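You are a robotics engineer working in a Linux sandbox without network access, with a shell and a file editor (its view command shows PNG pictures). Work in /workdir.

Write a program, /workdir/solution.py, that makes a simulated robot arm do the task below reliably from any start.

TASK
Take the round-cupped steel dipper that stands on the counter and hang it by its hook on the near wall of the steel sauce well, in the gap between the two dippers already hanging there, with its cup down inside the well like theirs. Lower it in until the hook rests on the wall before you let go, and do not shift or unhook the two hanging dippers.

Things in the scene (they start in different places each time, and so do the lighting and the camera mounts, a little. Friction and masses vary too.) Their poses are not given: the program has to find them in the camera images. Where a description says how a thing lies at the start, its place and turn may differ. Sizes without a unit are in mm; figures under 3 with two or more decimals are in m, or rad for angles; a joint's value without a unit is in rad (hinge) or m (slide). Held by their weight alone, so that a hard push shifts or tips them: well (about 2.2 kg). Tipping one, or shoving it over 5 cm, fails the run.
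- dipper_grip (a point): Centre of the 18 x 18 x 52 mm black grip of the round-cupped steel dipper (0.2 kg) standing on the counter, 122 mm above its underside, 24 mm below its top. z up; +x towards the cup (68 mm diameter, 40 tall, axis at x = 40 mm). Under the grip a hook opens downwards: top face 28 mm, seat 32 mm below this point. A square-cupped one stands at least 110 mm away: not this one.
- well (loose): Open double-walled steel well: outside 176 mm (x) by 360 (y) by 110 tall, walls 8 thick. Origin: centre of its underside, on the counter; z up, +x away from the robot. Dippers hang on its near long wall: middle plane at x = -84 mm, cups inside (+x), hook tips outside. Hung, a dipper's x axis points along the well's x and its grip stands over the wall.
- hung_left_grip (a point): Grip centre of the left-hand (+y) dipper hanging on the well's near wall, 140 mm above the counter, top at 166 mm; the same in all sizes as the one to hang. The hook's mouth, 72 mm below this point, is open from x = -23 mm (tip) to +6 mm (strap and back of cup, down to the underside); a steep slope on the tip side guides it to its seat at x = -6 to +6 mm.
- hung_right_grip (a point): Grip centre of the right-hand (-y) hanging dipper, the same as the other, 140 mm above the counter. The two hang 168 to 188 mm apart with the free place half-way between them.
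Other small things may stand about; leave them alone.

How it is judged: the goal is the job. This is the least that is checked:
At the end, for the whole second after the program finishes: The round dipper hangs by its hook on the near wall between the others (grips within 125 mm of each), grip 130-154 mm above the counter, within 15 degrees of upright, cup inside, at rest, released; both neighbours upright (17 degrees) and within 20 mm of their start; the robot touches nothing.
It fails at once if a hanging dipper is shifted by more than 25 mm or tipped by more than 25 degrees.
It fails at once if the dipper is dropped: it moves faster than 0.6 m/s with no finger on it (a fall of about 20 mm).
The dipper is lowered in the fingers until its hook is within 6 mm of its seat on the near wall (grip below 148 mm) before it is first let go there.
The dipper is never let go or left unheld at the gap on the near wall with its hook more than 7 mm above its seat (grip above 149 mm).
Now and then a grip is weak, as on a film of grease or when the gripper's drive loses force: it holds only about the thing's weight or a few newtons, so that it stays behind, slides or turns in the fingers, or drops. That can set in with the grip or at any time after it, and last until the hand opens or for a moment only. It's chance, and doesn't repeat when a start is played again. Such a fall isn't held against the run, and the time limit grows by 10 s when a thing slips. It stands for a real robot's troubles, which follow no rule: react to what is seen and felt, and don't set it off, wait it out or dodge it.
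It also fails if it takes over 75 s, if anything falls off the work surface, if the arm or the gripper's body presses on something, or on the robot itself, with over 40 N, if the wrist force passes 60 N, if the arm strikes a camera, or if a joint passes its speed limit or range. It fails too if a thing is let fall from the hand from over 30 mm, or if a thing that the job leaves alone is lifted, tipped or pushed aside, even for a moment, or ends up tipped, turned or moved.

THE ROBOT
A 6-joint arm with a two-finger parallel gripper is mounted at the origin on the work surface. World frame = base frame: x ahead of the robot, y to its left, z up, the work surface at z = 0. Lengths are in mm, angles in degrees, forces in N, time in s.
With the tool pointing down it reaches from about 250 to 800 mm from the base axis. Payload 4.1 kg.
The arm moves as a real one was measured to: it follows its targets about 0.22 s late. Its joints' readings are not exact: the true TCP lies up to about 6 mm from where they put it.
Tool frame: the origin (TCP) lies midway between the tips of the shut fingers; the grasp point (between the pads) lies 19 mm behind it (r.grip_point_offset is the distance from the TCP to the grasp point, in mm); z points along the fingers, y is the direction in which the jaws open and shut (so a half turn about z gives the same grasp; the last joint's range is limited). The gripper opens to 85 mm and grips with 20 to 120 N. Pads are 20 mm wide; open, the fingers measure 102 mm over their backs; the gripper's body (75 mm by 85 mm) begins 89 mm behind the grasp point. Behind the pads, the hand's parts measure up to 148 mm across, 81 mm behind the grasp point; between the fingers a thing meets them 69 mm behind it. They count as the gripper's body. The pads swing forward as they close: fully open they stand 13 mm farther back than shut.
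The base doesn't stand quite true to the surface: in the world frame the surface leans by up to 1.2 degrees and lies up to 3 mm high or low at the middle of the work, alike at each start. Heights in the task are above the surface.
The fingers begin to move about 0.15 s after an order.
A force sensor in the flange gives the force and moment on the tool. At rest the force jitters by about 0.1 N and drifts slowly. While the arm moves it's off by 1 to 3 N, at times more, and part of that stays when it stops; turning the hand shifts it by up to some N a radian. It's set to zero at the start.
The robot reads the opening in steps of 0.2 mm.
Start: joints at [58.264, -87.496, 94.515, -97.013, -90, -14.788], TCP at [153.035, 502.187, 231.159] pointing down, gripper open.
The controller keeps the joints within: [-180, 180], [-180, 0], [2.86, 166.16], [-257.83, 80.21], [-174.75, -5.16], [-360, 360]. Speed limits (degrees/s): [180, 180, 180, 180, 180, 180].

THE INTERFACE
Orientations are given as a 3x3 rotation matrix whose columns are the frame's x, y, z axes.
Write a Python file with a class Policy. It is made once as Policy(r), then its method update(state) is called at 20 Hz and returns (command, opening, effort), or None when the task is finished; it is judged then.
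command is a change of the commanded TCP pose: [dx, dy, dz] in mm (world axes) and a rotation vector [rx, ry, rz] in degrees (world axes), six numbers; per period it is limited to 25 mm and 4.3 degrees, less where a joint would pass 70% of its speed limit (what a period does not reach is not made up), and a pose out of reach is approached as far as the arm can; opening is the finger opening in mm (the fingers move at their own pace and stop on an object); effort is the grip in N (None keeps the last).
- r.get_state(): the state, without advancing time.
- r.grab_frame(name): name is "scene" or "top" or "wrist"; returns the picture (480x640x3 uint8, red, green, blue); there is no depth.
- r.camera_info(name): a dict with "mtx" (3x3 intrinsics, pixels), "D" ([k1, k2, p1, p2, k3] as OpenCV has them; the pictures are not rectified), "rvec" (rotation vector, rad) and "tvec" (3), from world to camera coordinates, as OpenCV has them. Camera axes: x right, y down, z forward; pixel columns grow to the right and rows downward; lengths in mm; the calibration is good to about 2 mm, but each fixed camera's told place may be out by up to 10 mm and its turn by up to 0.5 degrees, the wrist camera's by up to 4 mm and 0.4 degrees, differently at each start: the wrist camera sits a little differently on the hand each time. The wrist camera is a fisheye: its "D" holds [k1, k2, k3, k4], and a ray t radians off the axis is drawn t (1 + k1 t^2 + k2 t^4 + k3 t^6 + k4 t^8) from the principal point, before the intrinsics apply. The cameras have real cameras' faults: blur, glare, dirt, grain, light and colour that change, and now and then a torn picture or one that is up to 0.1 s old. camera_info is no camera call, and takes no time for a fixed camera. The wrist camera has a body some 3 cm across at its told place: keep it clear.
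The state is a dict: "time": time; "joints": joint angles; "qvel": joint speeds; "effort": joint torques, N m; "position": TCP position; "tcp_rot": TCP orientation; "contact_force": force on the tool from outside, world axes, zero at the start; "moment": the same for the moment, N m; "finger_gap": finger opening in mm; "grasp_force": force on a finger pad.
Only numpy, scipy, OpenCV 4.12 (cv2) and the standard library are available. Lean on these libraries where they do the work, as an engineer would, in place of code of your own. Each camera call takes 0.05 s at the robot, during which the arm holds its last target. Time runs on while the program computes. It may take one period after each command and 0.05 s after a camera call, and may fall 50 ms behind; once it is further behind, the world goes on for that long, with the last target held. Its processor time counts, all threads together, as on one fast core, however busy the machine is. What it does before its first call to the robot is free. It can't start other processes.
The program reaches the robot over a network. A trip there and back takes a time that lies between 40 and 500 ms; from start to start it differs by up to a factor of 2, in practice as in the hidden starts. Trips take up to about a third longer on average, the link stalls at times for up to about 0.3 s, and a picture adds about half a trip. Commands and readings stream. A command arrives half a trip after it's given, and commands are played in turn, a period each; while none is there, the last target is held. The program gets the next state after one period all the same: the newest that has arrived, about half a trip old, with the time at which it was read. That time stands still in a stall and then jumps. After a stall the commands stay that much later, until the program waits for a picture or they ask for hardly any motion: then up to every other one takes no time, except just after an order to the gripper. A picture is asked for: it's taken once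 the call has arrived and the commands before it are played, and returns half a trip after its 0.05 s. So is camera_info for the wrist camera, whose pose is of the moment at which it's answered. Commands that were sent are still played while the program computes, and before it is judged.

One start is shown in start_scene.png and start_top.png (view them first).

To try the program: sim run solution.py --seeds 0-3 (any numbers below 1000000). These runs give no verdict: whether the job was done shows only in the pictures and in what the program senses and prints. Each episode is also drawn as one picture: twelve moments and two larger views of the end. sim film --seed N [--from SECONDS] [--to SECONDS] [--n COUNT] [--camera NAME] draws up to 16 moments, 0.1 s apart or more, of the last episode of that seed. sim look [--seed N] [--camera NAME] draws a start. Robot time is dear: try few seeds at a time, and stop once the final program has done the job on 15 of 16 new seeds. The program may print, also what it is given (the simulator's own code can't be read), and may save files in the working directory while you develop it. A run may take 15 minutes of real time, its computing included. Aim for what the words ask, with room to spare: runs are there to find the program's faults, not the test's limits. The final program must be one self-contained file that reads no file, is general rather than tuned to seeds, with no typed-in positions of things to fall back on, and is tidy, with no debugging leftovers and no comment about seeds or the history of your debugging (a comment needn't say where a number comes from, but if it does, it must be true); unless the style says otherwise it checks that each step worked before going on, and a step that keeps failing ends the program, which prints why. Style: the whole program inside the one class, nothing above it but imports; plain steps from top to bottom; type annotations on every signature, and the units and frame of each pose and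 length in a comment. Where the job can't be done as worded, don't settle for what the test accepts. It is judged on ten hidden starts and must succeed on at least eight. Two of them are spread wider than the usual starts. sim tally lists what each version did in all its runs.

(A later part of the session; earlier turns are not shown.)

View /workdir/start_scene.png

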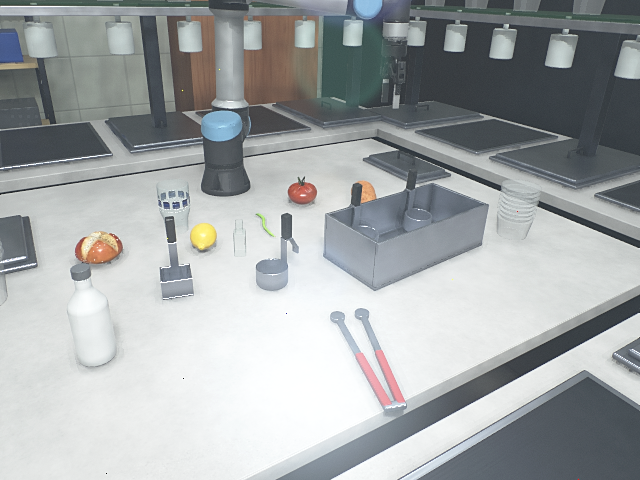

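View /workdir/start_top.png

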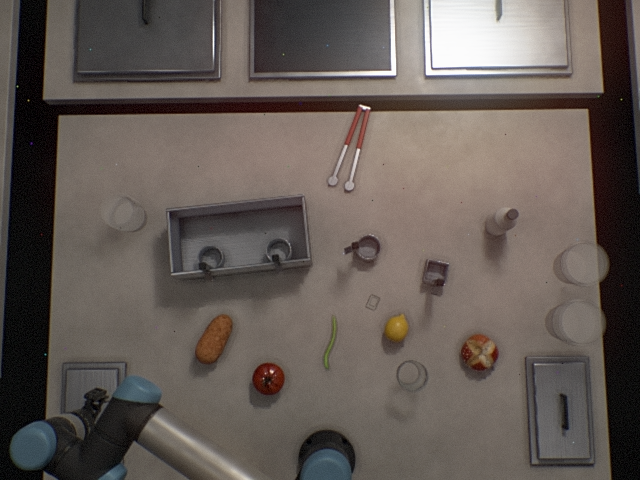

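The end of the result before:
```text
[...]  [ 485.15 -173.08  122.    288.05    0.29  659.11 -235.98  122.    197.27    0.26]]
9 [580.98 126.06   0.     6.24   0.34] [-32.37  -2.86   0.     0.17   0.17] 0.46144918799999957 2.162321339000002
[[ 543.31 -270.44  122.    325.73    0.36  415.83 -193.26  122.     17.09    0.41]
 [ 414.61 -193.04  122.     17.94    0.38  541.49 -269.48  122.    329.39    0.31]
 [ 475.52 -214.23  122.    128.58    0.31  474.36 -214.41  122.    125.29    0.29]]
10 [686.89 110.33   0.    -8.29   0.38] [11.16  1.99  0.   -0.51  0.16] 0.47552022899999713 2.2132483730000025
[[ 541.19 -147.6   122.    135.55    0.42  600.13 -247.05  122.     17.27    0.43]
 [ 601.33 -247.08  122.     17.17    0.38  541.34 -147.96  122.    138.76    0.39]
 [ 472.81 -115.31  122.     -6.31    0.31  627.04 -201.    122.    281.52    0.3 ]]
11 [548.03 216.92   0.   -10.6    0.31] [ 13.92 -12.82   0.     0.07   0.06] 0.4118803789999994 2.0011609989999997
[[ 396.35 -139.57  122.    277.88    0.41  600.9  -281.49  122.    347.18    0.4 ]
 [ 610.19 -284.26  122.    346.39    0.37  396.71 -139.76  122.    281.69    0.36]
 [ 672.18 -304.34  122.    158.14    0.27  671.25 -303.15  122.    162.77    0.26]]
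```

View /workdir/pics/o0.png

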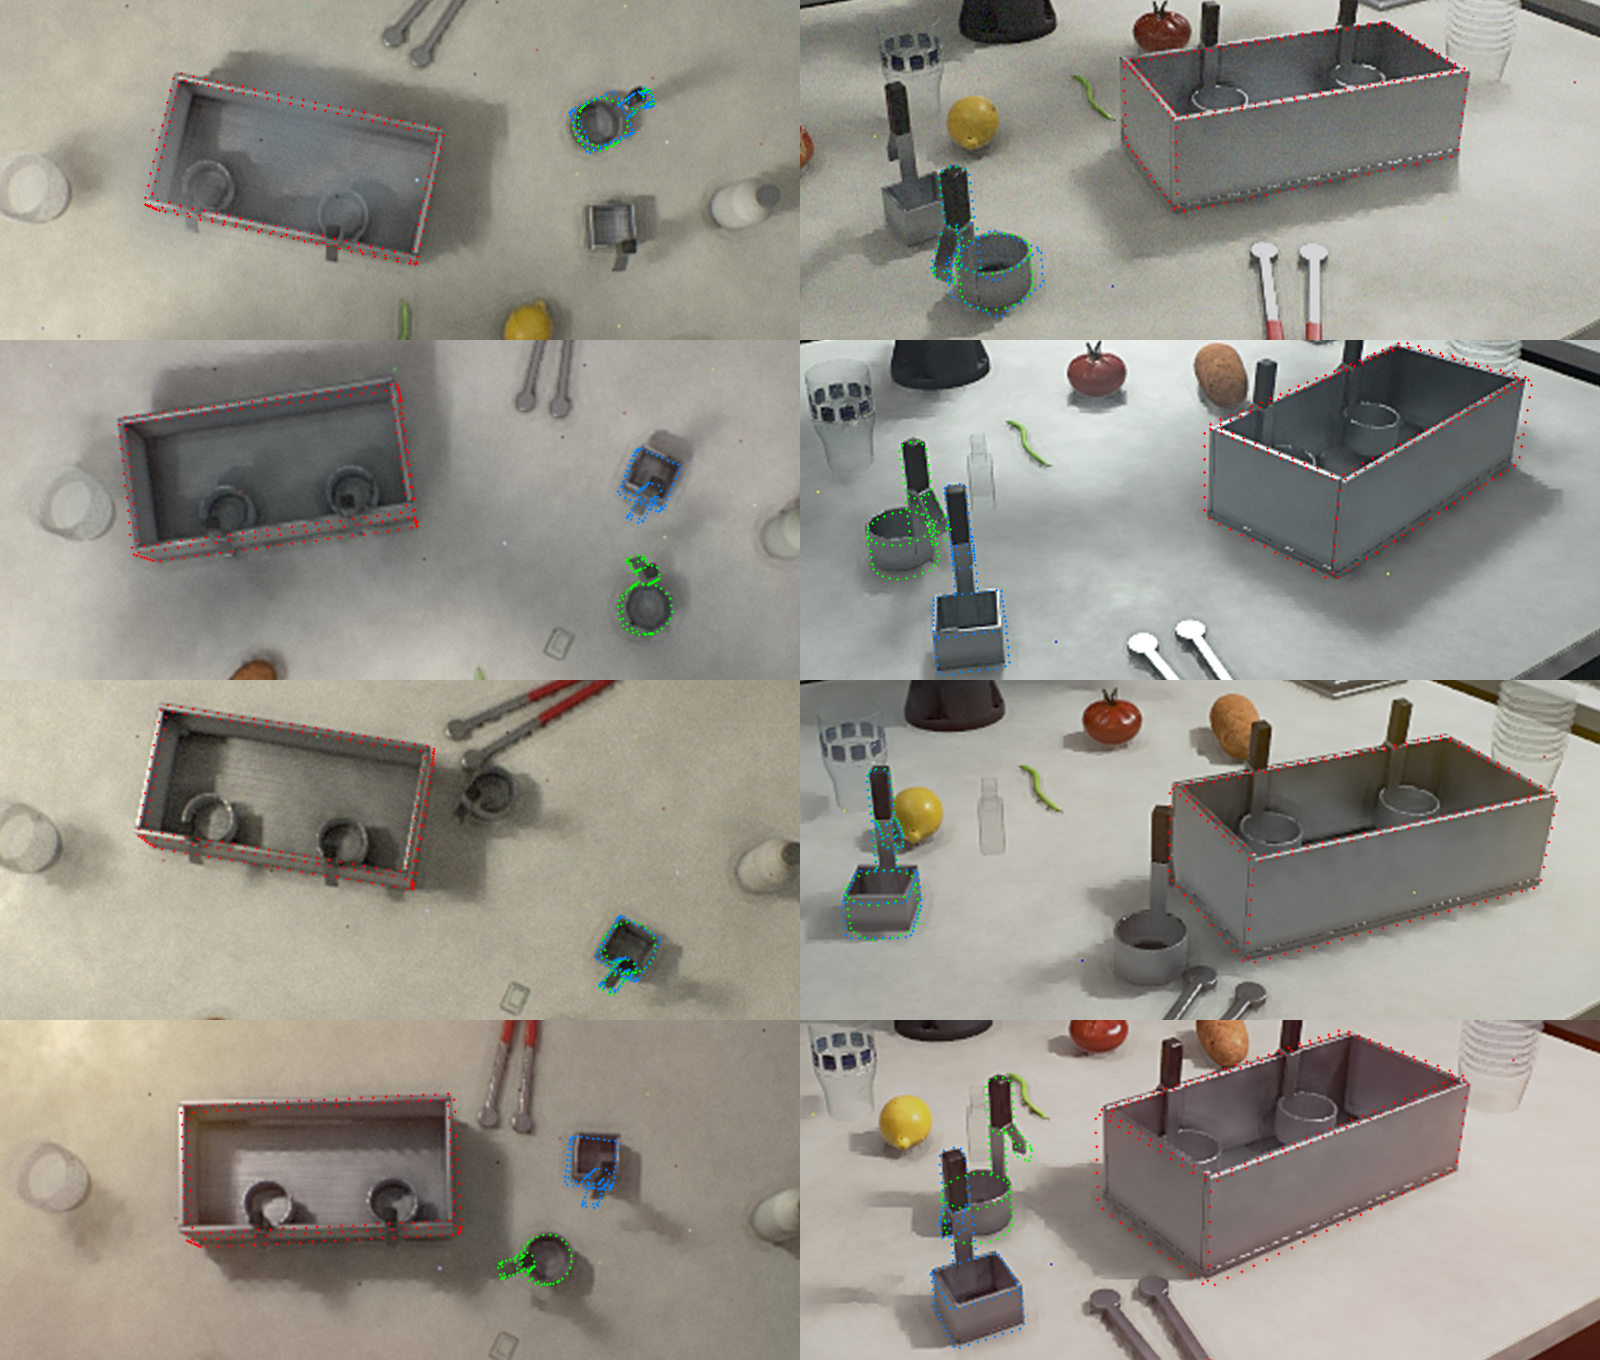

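```bash
cd /workdir; (cat vis.py; cat <<'E'
import pickle,time
np.set_printoptions(precision=2,suppress=True,linewidth=150)
W,RD,SQ=well(),dipper(1),dipper(0)
class Policy:
    def __init__(s,r):
        s.r=r; s.g=s.run(); s.open=85; s.eff=60; s.log=[]; s.shots=[]; s.tag=''
    def update(s,st):
        s.st=st
        c=next(s.g,None)
        if c is None:
            fn='data/e_%d.pkl'%(time.time_ns()//1000%10**9); print(fn); pickle.dump((s.log,s.shots),open(fn,'wb')); return None
        s.log.append((s.tag,st,s.p.copy()))
        return c,s.open,s.eff
    def step(s,p,yaw):
        c=np.r_[p-s.p,0,0,yaw-s.yaw]; s.p=np.array(p,float); s.yaw=yaw; return c
    def wait(s,t):
        for _ in range(round(t*20)): yield np.zeros(6)
    def move(s,p,yaw=None,v=250,settle=True):
        yaw=s.yaw if yaw is None else yaw; p0,y0=s.p.copy(),s.yaw; p=np.array(p,float)
        n=int(20*max(np.linalg.norm(p-p0)/v,abs(yaw-y0)/52,.4))+1
        for k in range(1,n+1):
            u=.5-.5*np.cos(np.pi*k/n); yield s.step(p0+u*(p-p0),y0+u*(yaw-y0))
        if settle:
            for k in range(40):
                if np.linalg.norm(s.st['position']-p)<.5 and abs(s.st['qvel']).max()<.5: break
                yield np.zeros(6)
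            print('settle',k,s.st['time'],s.st['position']-p)
    def look(s,n,tag,k=2):
        f=[s.r.grab_frame(n) for _ in range(k)]; i=s.r.camera_info(n)
        s.shots.append((tag,n,f,i,s.r.get_state())); return make_view(f,i,n=='wrist')
    def near(s,a,ref): return ref+(a-ref+180)%360-180
    def run(s):
        s.p=s.st['position'].copy(); R=s.st['tcp_rot']; s.yaw=np.degrees(np.arctan2(R[1,0],R[0,0]))
        top,sc=s.look('top','top',1),s.look('scene','scene',1)
        c=np.vstack([search([top],well(30),np.array([x,y,0.]),100,10,range(-42,43,4)) for x in (430,630) for y in (-200,0,200,400)])
        wt=refine([top],W,refine([top],W,best(c),scale=2))
        ws=refine([sc],W,best(search([sc],W,wt[:3],48,4,wt[3]+np.arange(-2,2.1,1))))
        sc['eye']+=wt[:3]-ws[:3]
        res=[]
        for m in (RD,SQ):
            c=np.vstack([search([top,sc],m,np.array([x,y,122.]),96,6,range(0,360,15)) for x in (400,600) for y in (-400,-200,0)])
            L=[]
            for k in range(3):
                b=best(c); c=c[np.linalg.norm(c[:,:2]-b[:2],axis=1)>60]; L.append(refine([top,sc],m,b))
            res.append(L)
        d,q=max(((a,b) for a in res[0] for b in res[1] if np.linalg.norm(a[:2]-b[:2])>60),key=lambda x:x[0][4]+x[1][4])
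        print('well',wt,'dip',d)
        g=wt[:3]+Rz(wt[3])@[-84,0,225]
        ws=[]
        for a in (90,-90):
            yield from s.move(g,wt[3]+a)
            v=s.look('wrist','well')
            ws.append(refine([v],W,refine([v],W,best(search([v],W,wt[:3],30,3,wt[3]+np.arange(-3,3.1,1))),(0,1,2,3),2),(0,1,2,3))); print(ws[-1])
        w=np.mean(ws,0)
        ds=[]; y0=s.near(d[3]+90,s.yaw)
        if abs(y0-s.yaw)>90: y0=s.near(d[3]-90,s.yaw)
        for a in (y0,y0+180):
            yield from s.move([*d[:2],225],a,settle=False)
            yield from s.move([*d[:2],175])
            v=s.look('wrist','dip')
            ds.append(refine([v],RD,best(search([v],RD,d[:3],30,2,d[3]+np.arange(-20,21,4),1)))); print(ds[-1])
        d=np.mean(ds,0)
        if np.ptp(ds,axis=0)[:2].max()>14 or np.ptp(ws,axis=0)[:2].max()>14: return
        yg=s.near(d[3]+90,s.yaw)
        if abs(yg-s.yaw)>90: yg=s.near(d[3]-90,s.yaw)
        yield from s.move([*d[:2],175],yg)
        s.tag='down'
        yield from s.move([*d[:2],108],v=80)
        s.look('wrist','around',1)
        s.tag='close'; s.open=0
        yield from s.wait(2)
        s.look('wrist','closed',1)
        s.tag='lift'
        yield from s.move([*d[:2],140],v=60)
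        yield from s.wait(.5)
        s.look('wrist','lifted',1)
        yield from s.move([*d[:2],305],v=200,settle=False)
        s.tag='carry'
        Rw=Rz(w[3]); o=w[:3]*[1,1,0]
        yield from s.move(o+Rw@[-75,0,305],s.near(yg-d[3]+w[3],0))
        s.look('wrist','over',1); s.look('scene','over',1)
        s.tag='enter'
        yield from s.move(o+Rw@[-75,0,156],v=50)
        yield from s.wait(.5)
        s.look('wrist','in',1); s.look('scene','in',1)
        for tag,dr,n,back in (('touch',-Rw[:,0],18,2),('seat',np.array([0,0,-1.]),45,0)):
            s.tag=tag
            f0=s.st['contact_force'].copy()
            for k in range(int(n/.25)):
                yield s.step(s.p+.25*dr,s.yaw)
                if (s.st['contact_force']-f0)@dr<-4: break
            print(tag,s.st['position'],s.p,s.st['contact_force']-f0)
            s.tag=tag+'_b'
            yield from s.move(s.st['position']-back*dr)
            yield from s.wait(.5)
        s.look('wrist','seated',1)
        s.tag='rel'; s.open=50
        yield from s.wait(1.5)
        yield from s.move(s.p+[0,0,90],v=100)
        s.look('wrist','end',1); s.look('scene','end',1)
E
) > ex.py; time sim run ex.py --seeds 0-2
```

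```text
seed 0: ran (66.54 s, 1.23 s of it while the program computed)
  peaks (forces smoothed over 0.04 s; joint_speed as a share of its limit): {'wrist_N': 37.3, 'joint_speed': 0.57}
  printed:
    well [547.32 122.77   0.   -11.44   0.28] dip [ 644.22 -331.46  122.    116.12    0.38]
    settle 17 4.4417 [-0.2   0.26  0.01]
    [547.36 118.3    0.55 -10.43   0.25]
    settle 17 10.4 [0.   0.02 0.  ]
    [555.03 126.61  -2.52 -10.45   0.27]
    settle 18 15.4667 [0.01 0.03 0.25]
    [ 646.98 -310.85  122.    123.42    0.29]
    settle 18 21.9667 [-0.01  0.02  0.22]
    [ 636.22 -318.41  122.    116.95    0.27]
    settle 18 24.95 [ 0.07 -0.27  0.02]
    settle 16 26.6 [-0.02  0.03  0.26]
    settle 18 32.275 [-0.09  0.08 -0.41]
    settle 18 38.0417 [-0.07 -0.1  -0.23]
    settle 13 43.225 [-0.19  0.02  0.03]
    touch [462.85 138.7  155.97] [459.73 139.31 156.  ] [ 4.54 -0.82 -1.41]
    settle 13 50.075 [-0.42  0.05 -0.24]
    seat [464.75 138.35 124.34] [464.82 138.34 120.97] [-0.94 -0.31  6.36]
    settle 13 58.6667 [0.21 0.   0.01]
    settle 17 63.4417 [ 0.01  0.01 -0.25]
    data/e_343515804.pkl
seed 1: ran (64.63 s, 1.51 s of it while the program computed)
  peaks (forces smoothed over 0.04 s; joint_speed as a share of its limit): {'wrist_N': 24.02, 'joint_speed': 0.58}
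  printed:
    well [621.68 271.39   0.     8.31   0.28] dip [ 491.03 -217.96  122.    196.04    0.37]
    settle 16 4.525 [-0.34  0.22 -0.01]
    [636.51 257.34  -5.75  10.62   0.26]
    settle 16 10.3083 [-0.   -0.01 -0.  ]
    [638.15 265.53  -2.63  10.93   0.23]
    settle 17 15.1 [-0.01  0.    0.28]
    [ 501.99 -226.8   122.    198.43    0.26]
    settle 17 21.4167 [ 0.   -0.    0.29]
    [ 500.07 -239.35  122.    192.11    0.24]
    settle 15 24.0833 [-0.15  0.21 -0.01]
    settle 15 25.7 [-0.01  0.    0.3 ]
    settle 16 30.8333 [-0.08  0.09 -0.38]
    settle 17 37.4333 [-0.12 -0.09 -0.32]
    settle 13 42.4917 [-0.17 -0.05 -0.07]
    touch [551.61 244.99 155.89] [548.67 244.57 156.  ] [ 5.08  0.   -1.24]
    settle 12 48.5583 [-0.4  -0.09 -0.22]
    seat [553.56 245.36 123.5 ] [553.57 245.37 120.64] [-0.99  0.08  5.91]
    settle 11 57.1 [ 0.25 -0.04  0.05]
    settle 16 61.7333 [ 0.01 -0.02 -0.27]
    data/e_350064309.pkl
seed 2: ran (57.35 s, 1.36 s of it while the program computed)
  peaks (forces smoothed over 0.04 s; joint_speed as a share of its limit): {'wrist_N': 24.19, 'joint_speed': 0.44}
  printed:
    well [682.41 175.63   0.    -9.31   0.4 ] dip [667.18 -65.39 122.   309.49   0.37]
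    settle 14 4.6 [-0.33  0.23 -0.01]
    [679.29 172.13  -2.95  -8.82   0.26]
    settle 15 10.1167 [0.01 0.   0.01]
    [678.38 182.32  -7.37  -8.89   0.24]
    settle 16 13.7 [0.   0.01 0.23]
    [673.06 -66.09 122.   298.93   0.15]
    settle 17 19.7 [0.   0.01 0.33]
    [663.85 -70.06 122.   319.49   0.19]
    settle 9 21.8 [-0.12  0.26 -0.  ]
    settle 14 23.35 [0.   0.02 0.29]
    settle 15 28.0583 [-0.12  0.06 -0.48]
    settle 16 31.9917 [-0.03 -0.27 -0.32]
    settle 12 36.7333 [-0.18 -0.01 -0.08]
    touch [592.94 190.48 155.84] [590.4 191.  156. ] [ 3.99 -0.95 -0.89]
    settle 12 42.3083 [-0.32  0.01 -0.31]
    seat [594.86 190.19 126.16] [594.92 190.17 123.09] [-1.23 -0.18  4.86]
    settle 13 50.45 [0.12 0.01 0.04]
    settle 14 54.8083 [ 0.01  0.   -0.27]
    data/e_331982451.pkl
seed 0 drawn, picture: /workdir/pics/film_15_0.png
seed 1 drawn, picture: /workdir/pics/film_15_1.png
seed 2 drawn, picture: /workdir/pics/film_15_2.png
3 run

real	2m9.274s
user	0m0.034s
sys	0m0.008s
```

View /workdir/pics/film_15_0.png

```bash
cd /workdir; mv data/e_343515804.pkl data/e0.pkl; mv data/e_350064309.pkl data/e1.pkl; mv data/e_331982451.pkl data/e2.pkl; python3 -c "import matplotlib" ; cat > v3.py <<'E'
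import pickle,numpy as np,cv2
np.set_printoptions(precision=2,suppress=True,linewidth=170)
for i in range(3):
    log,shots=pickle.load(open(f'data/e{i}.pkl','rb'))
    ims=[]
    for tag,n,f,info,st in shots:
        if n!='wrist': continue
        im=np.mean(f,0)[60:380,160:480]; im=np.clip(im*220/np.percentile(im,98),0,255).astype('u1')
        im=cv2.resize(im,(440,440),interpolation=cv2.INTER_CUBIC); cv2.putText(im,tag,(5,20),0,.7,(255,0,0),2); ims.append(im)
    ims+=[ims[0]*0]*(12-len(ims))
    cv2.imwrite(f'pics/w{i}.png',np.vstack([np.hstack(ims[k:k+4]) for k in (0,4,8)])[...,::-1])
    if i==0:
      for k,(tag,st,p) in enumerate(log):
        if tag and (k%6==0 or tag in('touch_b','seat_b') and k%2==0 or tag=='close' and k%2==0): print(tag,round(st['time'],2),st['position'],st['contact_force'],st['moment']*10,round(st['finger_gap'],1),round(st['grasp_force'],1))
E
python3 v3.py
```

View /workdir/pics/w0.png

View /workdir/pics/w2.png

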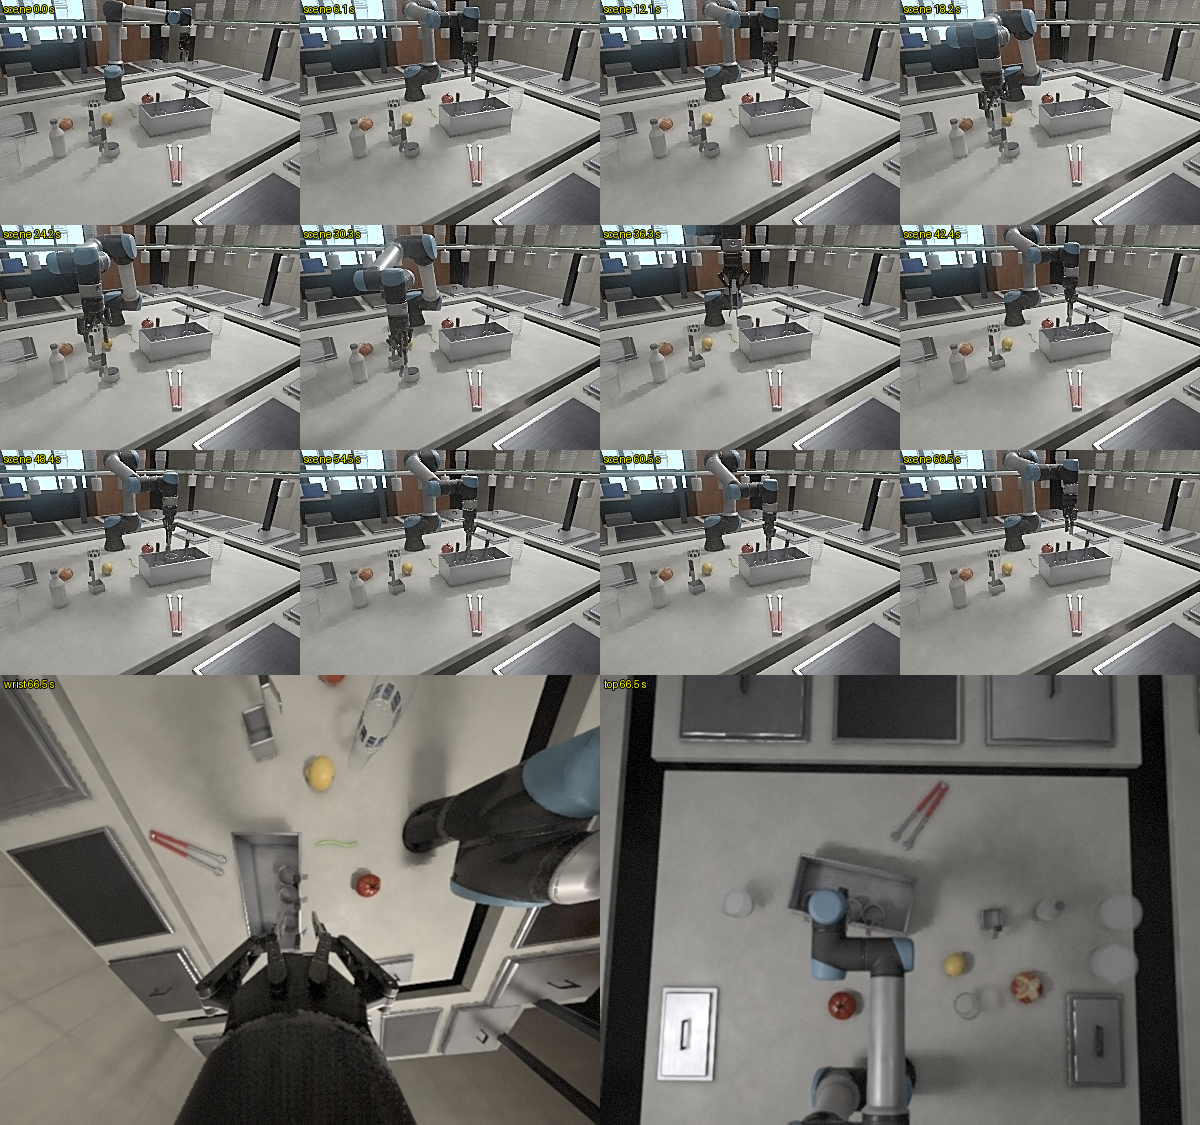

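```text
down 24.97 [ 641.65 -314.88  175.04] [ 3.82 -2.56  0.04] [-1.07 -1.3  -0.3 ] 85.1 0.0
down 25.3 [ 641.6  -314.62  175.  ] [ 4.12 -2.94 -0.26] [-1.18 -1.4  -0.32] 85.1 0.0
down 25.57 [ 641.67 -314.67  172.85] [ 4.29 -2.92  0.38] [-1.13 -1.39 -0.32] 85.1 0.0
down 25.9 [ 641.77 -314.74  147.3 ] [ 4.11 -2.32 -0.01] [-1.17 -1.46 -0.35] 85.1 0.0
down 26.19 [ 641.63 -314.65  117.85] [ 3.21 -2.67 -0.81] [-1.03 -1.32 -0.23] 85.1 0.0
down 26.48 [ 641.58 -314.61  108.81] [ 3.92 -2.73  0.35] [-1.1  -1.29 -0.28] 85.1 0.0
close 26.6 [ 641.58 -314.6   108.26] [ 3.58 -2.85  0.23] [-1.1  -1.36 -0.32] 85.1 0.0
close 27.84 [ 641.6  -314.61  108.  ] [ 3.79 -2.92  0.06] [-1.16 -1.39 -0.31] 85.1 0.0
close 27.93 [ 641.6  -314.61  107.99] [ 3.56 -2.93  0.49] [-1.16 -1.32 -0.19] 85.1 0.0
close 28.04 [ 641.6  -314.62  108.01] [ 3.89 -2.89  0.26] [-1.18 -1.29 -0.27] 85.1 0.0
close 28.14 [ 641.6  -314.61  108.  ] [ 3.81 -2.69  0.04] [-1.15 -1.31 -0.3 ] 85.1 0.0
close 28.23 [ 641.6  -314.61  107.99] [ 3.92 -2.93  0.01] [-1.15 -1.28 -0.34] 85.1 0.0
close 28.31 [ 641.59 -314.63  108.  ] [ 3.84 -2.97 -0.06] [-1.07 -1.32 -0.25] 75.3 0.0
close 28.42 [ 641.59 -314.63  107.99] [ 3.54 -2.52  0.36] [-1.2  -1.33 -0.33] 59.1 0.0
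close 28.42 [ 641.59 -314.63  107.99] [ 3.54 -2.52  0.36] [-1.2  -1.33 -0.33] 59.1 0.0
close 28.42 [ 641.59 -314.63  107.99] [ 3.54 -2.52  0.36] [-1.2  -1.33 -0.33] 59.1 0.0
close 28.73 [ 641.7  -314.71  108.22] [ 3.81 -2.55  1.43] [-2.18 -2.73 -0.46] 16.2 60.1
close 28.82 [ 641.72 -314.7   108.2 ] [ 4.34 -2.95  1.24] [-1.83 -2.62 -0.35] 16.2 60.1
close 28.93 [ 641.7 -314.7  108.2] [ 4.27 -2.99  1.51] [-1.92 -2.62 -0.35] 16.2 60.1
close 29.02 [ 641.71 -314.71  108.2 ] [ 4.17 -2.56  1.41] [-1.86 -2.63 -0.32] 16.2 60.1
close 29.13 [ 641.71 -314.71  108.22] [ 3.95 -2.91  1.59] [-1.95 -2.59 -0.38] 16.2 60.1
close 29.23 [ 641.71 -314.7   108.22] [ 4.31 -2.6   1.4 ] [-1.94 -2.62 -0.29] 16.2 60.1
close 29.33 [ 641.72 -314.7   108.22] [ 4.09 -2.96  1.55] [-1.94 -2.55 -0.28] 16.2 60.1
close 29.43 [ 641.72 -314.7   108.21] [ 4.12 -2.9   1.55] [-1.87 -2.59 -0.33] 16.2 60.1
close 29.53 [ 641.7  -314.71  108.2 ] [ 4.1  -2.66  1.27] [-1.95 -2.62 -0.3 ] 16.2 60.1
close 29.63 [ 641.71 -314.69  108.21] [ 4.19 -2.93  1.36] [-1.93 -2.7  -0.4 ] 16.2 60.1
lift 29.73 [ 641.71 -314.7   108.22] [ 4.35 -2.66  1.62] [-1.89 -2.58 -0.4 ] 16.2 60.1
lift 31.13 [ 641.71 -314.7   108.2 ] [ 4.02 -2.85  1.4 ] [-1.89 -2.59 -0.37] 16.2 60.1
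lift 31.43 [ 641.4  -314.51  109.34] [ 3.9  -3.08 -2.91] [-1.85 -1.67 -0.32] 16.2 59.7
lift 31.75 [ 641.56 -314.61  128.79] [ 3.67 -1.83 -2.37] [-1.84 -1.68 -0.23] 16.2 59.7
lift 32.04 [ 641.55 -314.59  138.75] [ 4.35 -2.09 -3.  ] [-1.81 -1.83 -0.42] 16.2 59.7
lift 32.33 [ 641.5  -314.56  139.66] [ 3.97 -2.44 -2.73] [-1.89 -1.8  -0.39] 16.2 59.7
lift 32.63 [ 641.48 -314.56  139.69] [ 4.21 -2.71 -3.02] [-1.85 -1.76 -0.34] 16.2 59.7
lift 33.87 [ 641.48 -314.56  139.69] [ 3.79 -2.45 -2.84] [-1.83 -1.78 -0.31] 16.2 59.7
lift 34.19 [ 641.46 -314.54  139.78] [ 3.98 -2.59 -3.1 ] [-1.8 -1.8 -0.3] 16.2 59.7
lift 34.49 [ 641.57 -314.63  164.05] [ 4.43 -2.38 -3.82] [-1.81 -1.73 -0.28] 16.2 59.7
carry 34.79 [ 642.62 -315.4   238.89] [ 4.73 -1.52 -2.42] [-1.98 -1.78 -0.32] 16.2 59.7
carry 35.1 [ 642.08 -314.94  295.52] [ 4.9  -3.03 -1.62] [-2.11 -1.8  -0.31] 16.2 59.7
carry 35.4 [ 637.82 -304.3   303.97] [ 4.26 -3.77 -3.04] [-2.98 -1.96 -0.22] 16.2 59.6
carry 35.69 [ 625.41 -269.45  304.84] [ 5.59 -4.33 -2.71] [-3.05 -2.07 -0.42] 16.2 59.5
carry 35.98 [ 604.8  -211.65  305.16] [ 5.91 -6.59 -1.98] [-3.47 -2.01 -0.64] 16.2 59.5
carry 36.27 [ 578.39 -138.12  305.28] [ 4.89 -8.65 -2.01] [-3.8  -1.69 -0.86] 16.2 59.5
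carry 36.6 [546.22 -49.37 305.17] [ 4.4  -9.79 -3.28] [-4.42 -0.72 -1.09] 16.2 59.5
carry 36.9 [518.18  27.09 304.99] [  2.16 -12.57  -2.91] [-4.42  0.2  -1.15] 16.2 59.5
carry 37.17 [497.22  83.49 304.87] [ -0.32 -13.9   -2.19] [-4.45  0.82 -1.31] 16.2 59.5
carry 37.48 [482.52 122.54 304.82] [ -1.7  -13.61  -3.36] [-4.03  1.49 -1.23] 16.2 59.5
carry 37.79 [477.72 135.01 304.79] [ -1.98 -13.57  -2.23] [-4.52  1.41 -1.24] 16.2 59.5
enter 39.62 [477.33 136.06 304.78] [ -1.52 -13.52  -2.67] [-4.63  1.18 -1.19] 16.2 59.5
enter 39.92 [477.33 136.07 304.78] [ -1.51 -13.39  -2.38] [-4.71  1.29 -1.26] 16.2 59.5
enter 40.22 [477.33 136.07 304.12] [ -1.92 -13.32  -2.35] [-4.65  1.27 -1.18] 16.2 59.5
enter 40.53 [477.33 136.05 298.63] [ -1.42 -13.25  -1.87] [-4.52  1.37 -1.19] 16.2 59.5
enter 40.83 [477.38 136.06 287.21] [ -2.15 -13.    -2.37] [-4.58  1.4  -1.16] 16.2 59.5
enter 41.12 [477.39 136.05 269.87] [ -2.4  -12.85  -1.91] [-4.69  1.35 -1.23] 16.2 59.5
enter 41.42 [477.41 136.07 248.64] [ -1.06 -13.    -2.93] [-4.54  1.28 -1.11] 16.2 59.5
enter 41.73 [477.41 136.05 224.99] [ -1.95 -13.33  -2.15] [-4.65  1.35 -1.2 ] 16.2 59.5
enter 42.03 [477.39 136.05 202.47] [ -2.01 -13.65  -2.65] [-4.59  1.45 -1.2 ] 16.2 59.5
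enter 42.33 [477.34 136.05 183.18] [ -1.55 -13.81  -1.89] [-4.83  1.38 -1.24] 16.2 59.5
enter 42.62 [477.28 136.06 167.89] [ -1.84 -13.55  -2.23] [-4.57  1.37 -1.19] 16.2 59.5
enter 42.91 [477.25 136.06 159.04] [ -1.75 -12.8   -2.85] [-4.57  1.31 -1.21] 16.2 59.5
enter 43.23 [477.25 136.06 156.03] [ -1.92 -13.26  -1.84] [-4.58  1.42 -1.12] 16.2 59.5
enter 43.53 [477.27 136.06 155.8 ] [ -1.8  -13.26  -2.15] [-4.62  1.33 -1.18] 16.2 59.5
touch 45.47 [477.25 136.06 155.76] [ -2.01 -13.23  -2.38] [-4.54  1.37 -1.14] 16.2 59.5
touch 45.74 [477.27 136.06 155.79] [ -2.1  -13.36  -2.21] [-4.59  1.35 -1.13] 16.2 59.5
touch 46.06 [476.6  136.17 155.78] [ -1.76 -13.23  -2.13] [-4.57  1.36 -1.14] 16.2 59.5
touch 46.38 [475.15 136.46 155.78] [ -1.66 -13.34  -2.4 ] [-4.71  1.26 -1.23] 16.2 59.5
touch 46.67 [473.68 136.72 155.77] [ -1.77 -13.07  -2.75] [-4.7   1.32 -1.17] 16.2 59.5
touch 46.96 [472.3  136.98 155.78] [ -1.67 -13.33  -2.4 ] [-4.66  1.23 -1.15] 16.2 59.5
touch 47.27 [470.73 137.27 155.77] [ -1.68 -12.77  -2.37] [-4.56  1.34 -1.18] 16.2 59.5
touch 47.57 [469.32 137.52 155.79] [ -1.57 -12.92  -2.59] [-4.71  1.34 -1.18] 16.2 59.5
touch 47.86 [467.86 137.78 155.76] [ -1.1  -13.11  -2.52] [-4.67  1.22 -1.17] 16.2 59.5
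touch 48.17 [466.32 138.07 155.78] [ -1.24 -13.47  -2.7 ] [-4.69  1.29 -1.17] 16.2 59.5
touch 48.47 [464.88 138.34 155.78] [ -1.22 -13.24  -2.65] [-4.66  1.23 -1.23] 16.2 59.5
touch 48.77 [463.41 138.6  155.81] [ -0.58 -13.33  -2.92] [-4.95 -1.51 -1.01] 16.2 59.6
touch_b 48.97 [462.85 138.7  155.97] [  2.63 -13.7   -3.44] [ -6.33 -13.18  -1.03] 16.2 59.5
touch_b 49.07 [462.59 138.75 156.07] [  4.7  -14.1   -3.11] [ -7.2  -18.9   -0.92] 16.2 59.5
touch_b 49.16 [462.13 138.82 156.09] [  3.24 -13.78  -3.16] [ -7.08 -16.45  -0.91] 16.2 59.6
touch_b 49.27 [461.57 138.92 156.1 ] [  3.32 -13.94  -3.11] [ -7.17 -16.39  -0.98] 16.2 59.6
touch_b 49.37 [461.11 138.98 156.08] [  3.51 -13.68  -2.72] [ -7.37 -16.38  -0.98] 16.2 59.6
touch_b 49.46 [460.69 139.08 156.09] [  3.49 -14.08  -3.13] [ -7.29 -15.95  -1.02] 16.2 59.6
touch_b 49.58 [460.73 139.04 156.08] [  2.21 -13.99  -2.31] [ -7.29 -12.32  -0.96] 16.2 59.7
touch_b 49.65 [461.08 138.96 156.02] [ -0.19 -13.32  -2.4 ] [-6.37 -4.08 -1.06] 16.2 59.7
touch_b 49.77 [462.24 138.8  155.78] [ -1.57 -13.21  -2.64] [-4.57  1.37 -1.13] 16.2 59.6
touch_b 49.86 [463.24 138.61 155.77] [ -1.75 -13.29  -2.59] [-4.73  1.09 -1.25] 16.2 59.6
touch_b 49.98 [464.09 138.44 155.74] [ -1.86 -13.81  -2.34] [-4.67  1.29 -1.24] 16.2 59.6
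touch_b 50.08 [464.39 138.38 155.73] [ -1.68 -13.44  -2.8 ] [-4.65  1.32 -1.21] 16.2 59.6
touch_b 50.14 [464.51 138.36 155.74] [ -1.82 -13.43  -2.35] [-4.59  1.31 -1.18] 16.2 59.6
touch_b 50.27 [464.61 138.34 155.75] [ -1.91 -13.41  -2.82] [-4.67  1.32 -1.25] 16.2 59.6
touch_b 50.37 [464.62 138.35 155.74] [ -1.82 -13.35  -2.16] [-4.61  1.31 -1.12] 16.2 59.6
touch_b 50.47 [464.63 138.35 155.74] [ -1.8  -13.63  -2.22] [-4.67  1.32 -1.28] 16.2 59.6
seat 50.56 [464.63 138.35 155.74] [ -1.81 -13.22  -2.64] [-4.57  1.32 -1.23] 16.2 59.6
seat 50.86 [464.64 138.35 155.74] [ -1.77 -13.56  -2.51] [-4.65  1.46 -1.21] 16.2 59.6
seat 51.17 [464.65 138.34 155.7 ] [ -1.77 -13.47  -2.61] [-4.62  1.38 -1.2 ] 16.2 59.6
seat 51.47 [464.66 138.34 154.63] [ -1.75 -13.05  -2.46] [-4.51  1.32 -1.04] 16.2 59.6
seat 51.77 [464.64 138.34 153.15] [ -1.89 -13.35  -2.22] [-4.66  1.28 -1.18] 16.2 59.6
seat 52.07 [464.65 138.34 151.66] [ -1.72 -13.3   -2.46] [-4.69  1.47 -1.18] 16.2 59.6
seat 52.38 [464.64 138.35 150.12] [ -1.68 -13.7   -2.8 ] [-4.66  1.42 -1.18] 16.2 59.6
seat 52.66 [464.64 138.35 148.7 ] [ -1.75 -13.28  -2.97] [-4.71  1.35 -1.19] 16.2 59.6
seat 52.98 [464.62 138.34 147.1 ] [ -1.94 -13.52  -2.26] [-4.56  1.29 -1.15] 16.2 59.6
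seat 53.27 [464.62 138.35 145.65] [ -1.7  -13.34  -1.9 ] [-4.57  1.15 -1.11] 16.2 59.6
seat 53.58 [464.62 138.35 144.11] [ -1.93 -13.09  -2.21] [-4.54  1.42 -1.13] 16.2 59.6
seat 53.87 [464.64 138.34 142.66] [ -1.91 -13.68  -2.35] [-4.66  1.38 -1.31] 16.2 59.6
seat 54.16 [464.62 138.35 141.19] [ -1.93 -13.17  -1.86] [-4.65  1.31 -1.23] 16.2 59.6
seat 54.47 [464.64 138.34 139.66] [ -1.76 -12.73  -2.25] [-4.54  1.27 -1.15] 16.2 59.6
seat 54.77 [464.63 138.34 138.15] [ -1.84 -12.8   -2.13] [-4.57  1.35 -1.19] 16.2 59.6
seat 55.07 [464.62 138.35 136.66] [ -2.27 -13.23  -2.24] [-4.53  1.47 -1.21] 16.2 59.6
seat 55.37 [464.63 138.34 135.16] [ -1.56 -12.95  -1.99] [-4.44  1.29 -1.13] 16.2 59.6
seat 55.67 [464.63 138.34 133.62] [ -1.77 -13.56  -1.94] [-4.69  1.28 -1.13] 16.2 59.6
seat 55.98 [464.62 138.34 132.11] [ -2.12 -13.21  -2.34] [-4.64  1.4  -1.27] 16.2 59.6
seat 56.27 [464.63 138.36 130.63] [ -1.9  -13.58  -2.74] [-4.64  1.4  -1.16] 16.2 59.6
seat 56.56 [464.62 138.35 129.2 ] [ -1.64 -13.42  -1.9 ] [-4.6   1.29 -1.22] 16.2 59.6
seat 56.86 [464.63 138.35 127.71] [ -2.27 -13.5   -2.11] [-4.68  1.4  -1.25] 16.2 59.6
seat 57.17 [464.63 138.35 126.18] [ -1.72 -13.31  -2.3 ] [-4.64  1.31 -1.23] 16.2 59.6
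seat 57.48 [464.62 138.34 124.62] [ -1.64 -13.14  -1.99] [-4.6   1.28 -1.18] 16.2 59.6
seat_b 57.57 [464.75 138.35 124.34] [ -2.75 -13.52   3.71] [-4.72  4.43 -1.24] 16.2 60.2
seat_b 57.67 [465.01 138.36 124.19] [ -4.24 -13.14   9.55] [-4.87  7.85 -1.25] 16.2 61.0
seat_b 57.77 [465.24 138.37 124.09] [ -4.33 -13.38  14.61] [-4.96 10.76 -1.21] 16.2 61.6
seat_b 57.87 [465.5  138.39 123.98] [ -5.41 -13.21  19.81] [-5.12 13.86 -1.22] 16.2 62.3
seat_b 57.97 [465.76 138.39 123.91] [ -6.48 -13.05  26.19] [-5.26 17.93 -1.2 ] 16.2 63.0
seat_b 58.05 [465.9  138.38 123.8 ] [ -8.43 -13.28  32.52] [-5.76 24.51 -1.12] 16.2 63.6
seat_b 58.17 [466.03 138.4  123.74] [-10.91 -13.5   37.05] [-6.41 30.92 -1.1 ] 16.2 64.0
seat_b 58.25 [465.98 138.4  123.8 ] [ -8.7  -13.05  31.71] [-6.08 24.19 -1.11] 16.2 63.7
seat_b 58.36 [465.82 138.39 123.98] [ -3.6  -12.7   19.15] [-4.46  7.26 -1.21] 16.2 62.2
seat_b 58.45 [465.63 138.4  124.16] [ -0.34 -12.64   8.6 ] [-3.67 -3.8  -1.15] 16.2 61.0
seat_b 58.56 [465.2  138.37 124.3 ] [ -0.34 -13.06   3.89] [-4.4  -1.93 -1.11] 16.2 60.5
seat_b 58.67 [464.96 138.35 124.35] [ -1.13 -13.08   1.45] [-4.69 -0.87 -1.21] 16.2 60.3
seat_b 58.74 [464.91 138.35 124.38] [ -1.21 -12.87   1.29] [-4.64 -0.69 -1.06] 16.2 60.2
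seat_b 58.84 [464.85 138.36 124.4 ] [ -1.18 -12.71   0.36] [-4.57 -0.47 -1.12] 16.2 60.2
seat_b 58.97 [464.83 138.36 124.41] [ -1.23 -12.63   0.46] [-4.59 -0.62 -1.11] 16.2 60.2
seat_b 59.08 [464.83 138.36 124.41] [ -1.13 -12.76   0.56] [-4.53 -0.58 -1.1 ] 16.2 60.1
rel 60.23 [464.82 138.36 124.4 ] [ -1.27 -12.55   0.36] [-4.56 -0.59 -1.07] 16.2 60.1
rel 60.53 [464.82 138.35 124.4 ] [ -1.01 -12.89   0.22] [-4.7  -0.52 -1.07] 16.2 60.1
rel 60.84 [464.73 138.36 124.33] [ -1.47 -12.94   0.42] [-4.61  0.55 -1.14] 44.5 0.0
rel 61.15 [464.74 138.38 124.36] [ -1.61 -12.99  -0.01] [-4.58  0.52 -1.1 ] 50.0 0.0
rel 61.42 [464.75 138.36 124.36] [ -1.7  -12.73   0.21] [-4.53  0.52 -1.19] 50.0 0.0
rel 61.71 [464.73 138.38 124.34] [ -1.75 -13.19   0.02] [-4.52  0.66 -1.2 ] 50.0 0.0
rel 62.04 [464.74 138.36 124.35] [ -1.77 -12.86  -0.02] [-4.51  0.53 -1.25] 50.0 0.0
rel 62.34 [464.65 138.36 128.93] [ -2.21 -13.18  -0.33] [-4.61  0.71 -1.2 ] 50.0 0.0
rel 62.63 [464.97 138.37 157.61] [ -2.22 -13.05  -0.19] [-4.54  0.64 -1.17] 50.0 0.0
rel 62.95 [465.12 138.37 198.04] [ -1.36 -12.84  -0.08] [-4.6   0.63 -1.2 ] 50.0 0.0
rel 63.23 [464.86 138.37 212.53] [ -1.75 -12.83  -0.74] [-4.57  0.64 -1.13] 50.0 0.0
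Traceback (most recent call last):
  File "<string>", line 1, in <module>
    import matplotlib
ModuleNotFoundError: No module named 'matplotlib'
```

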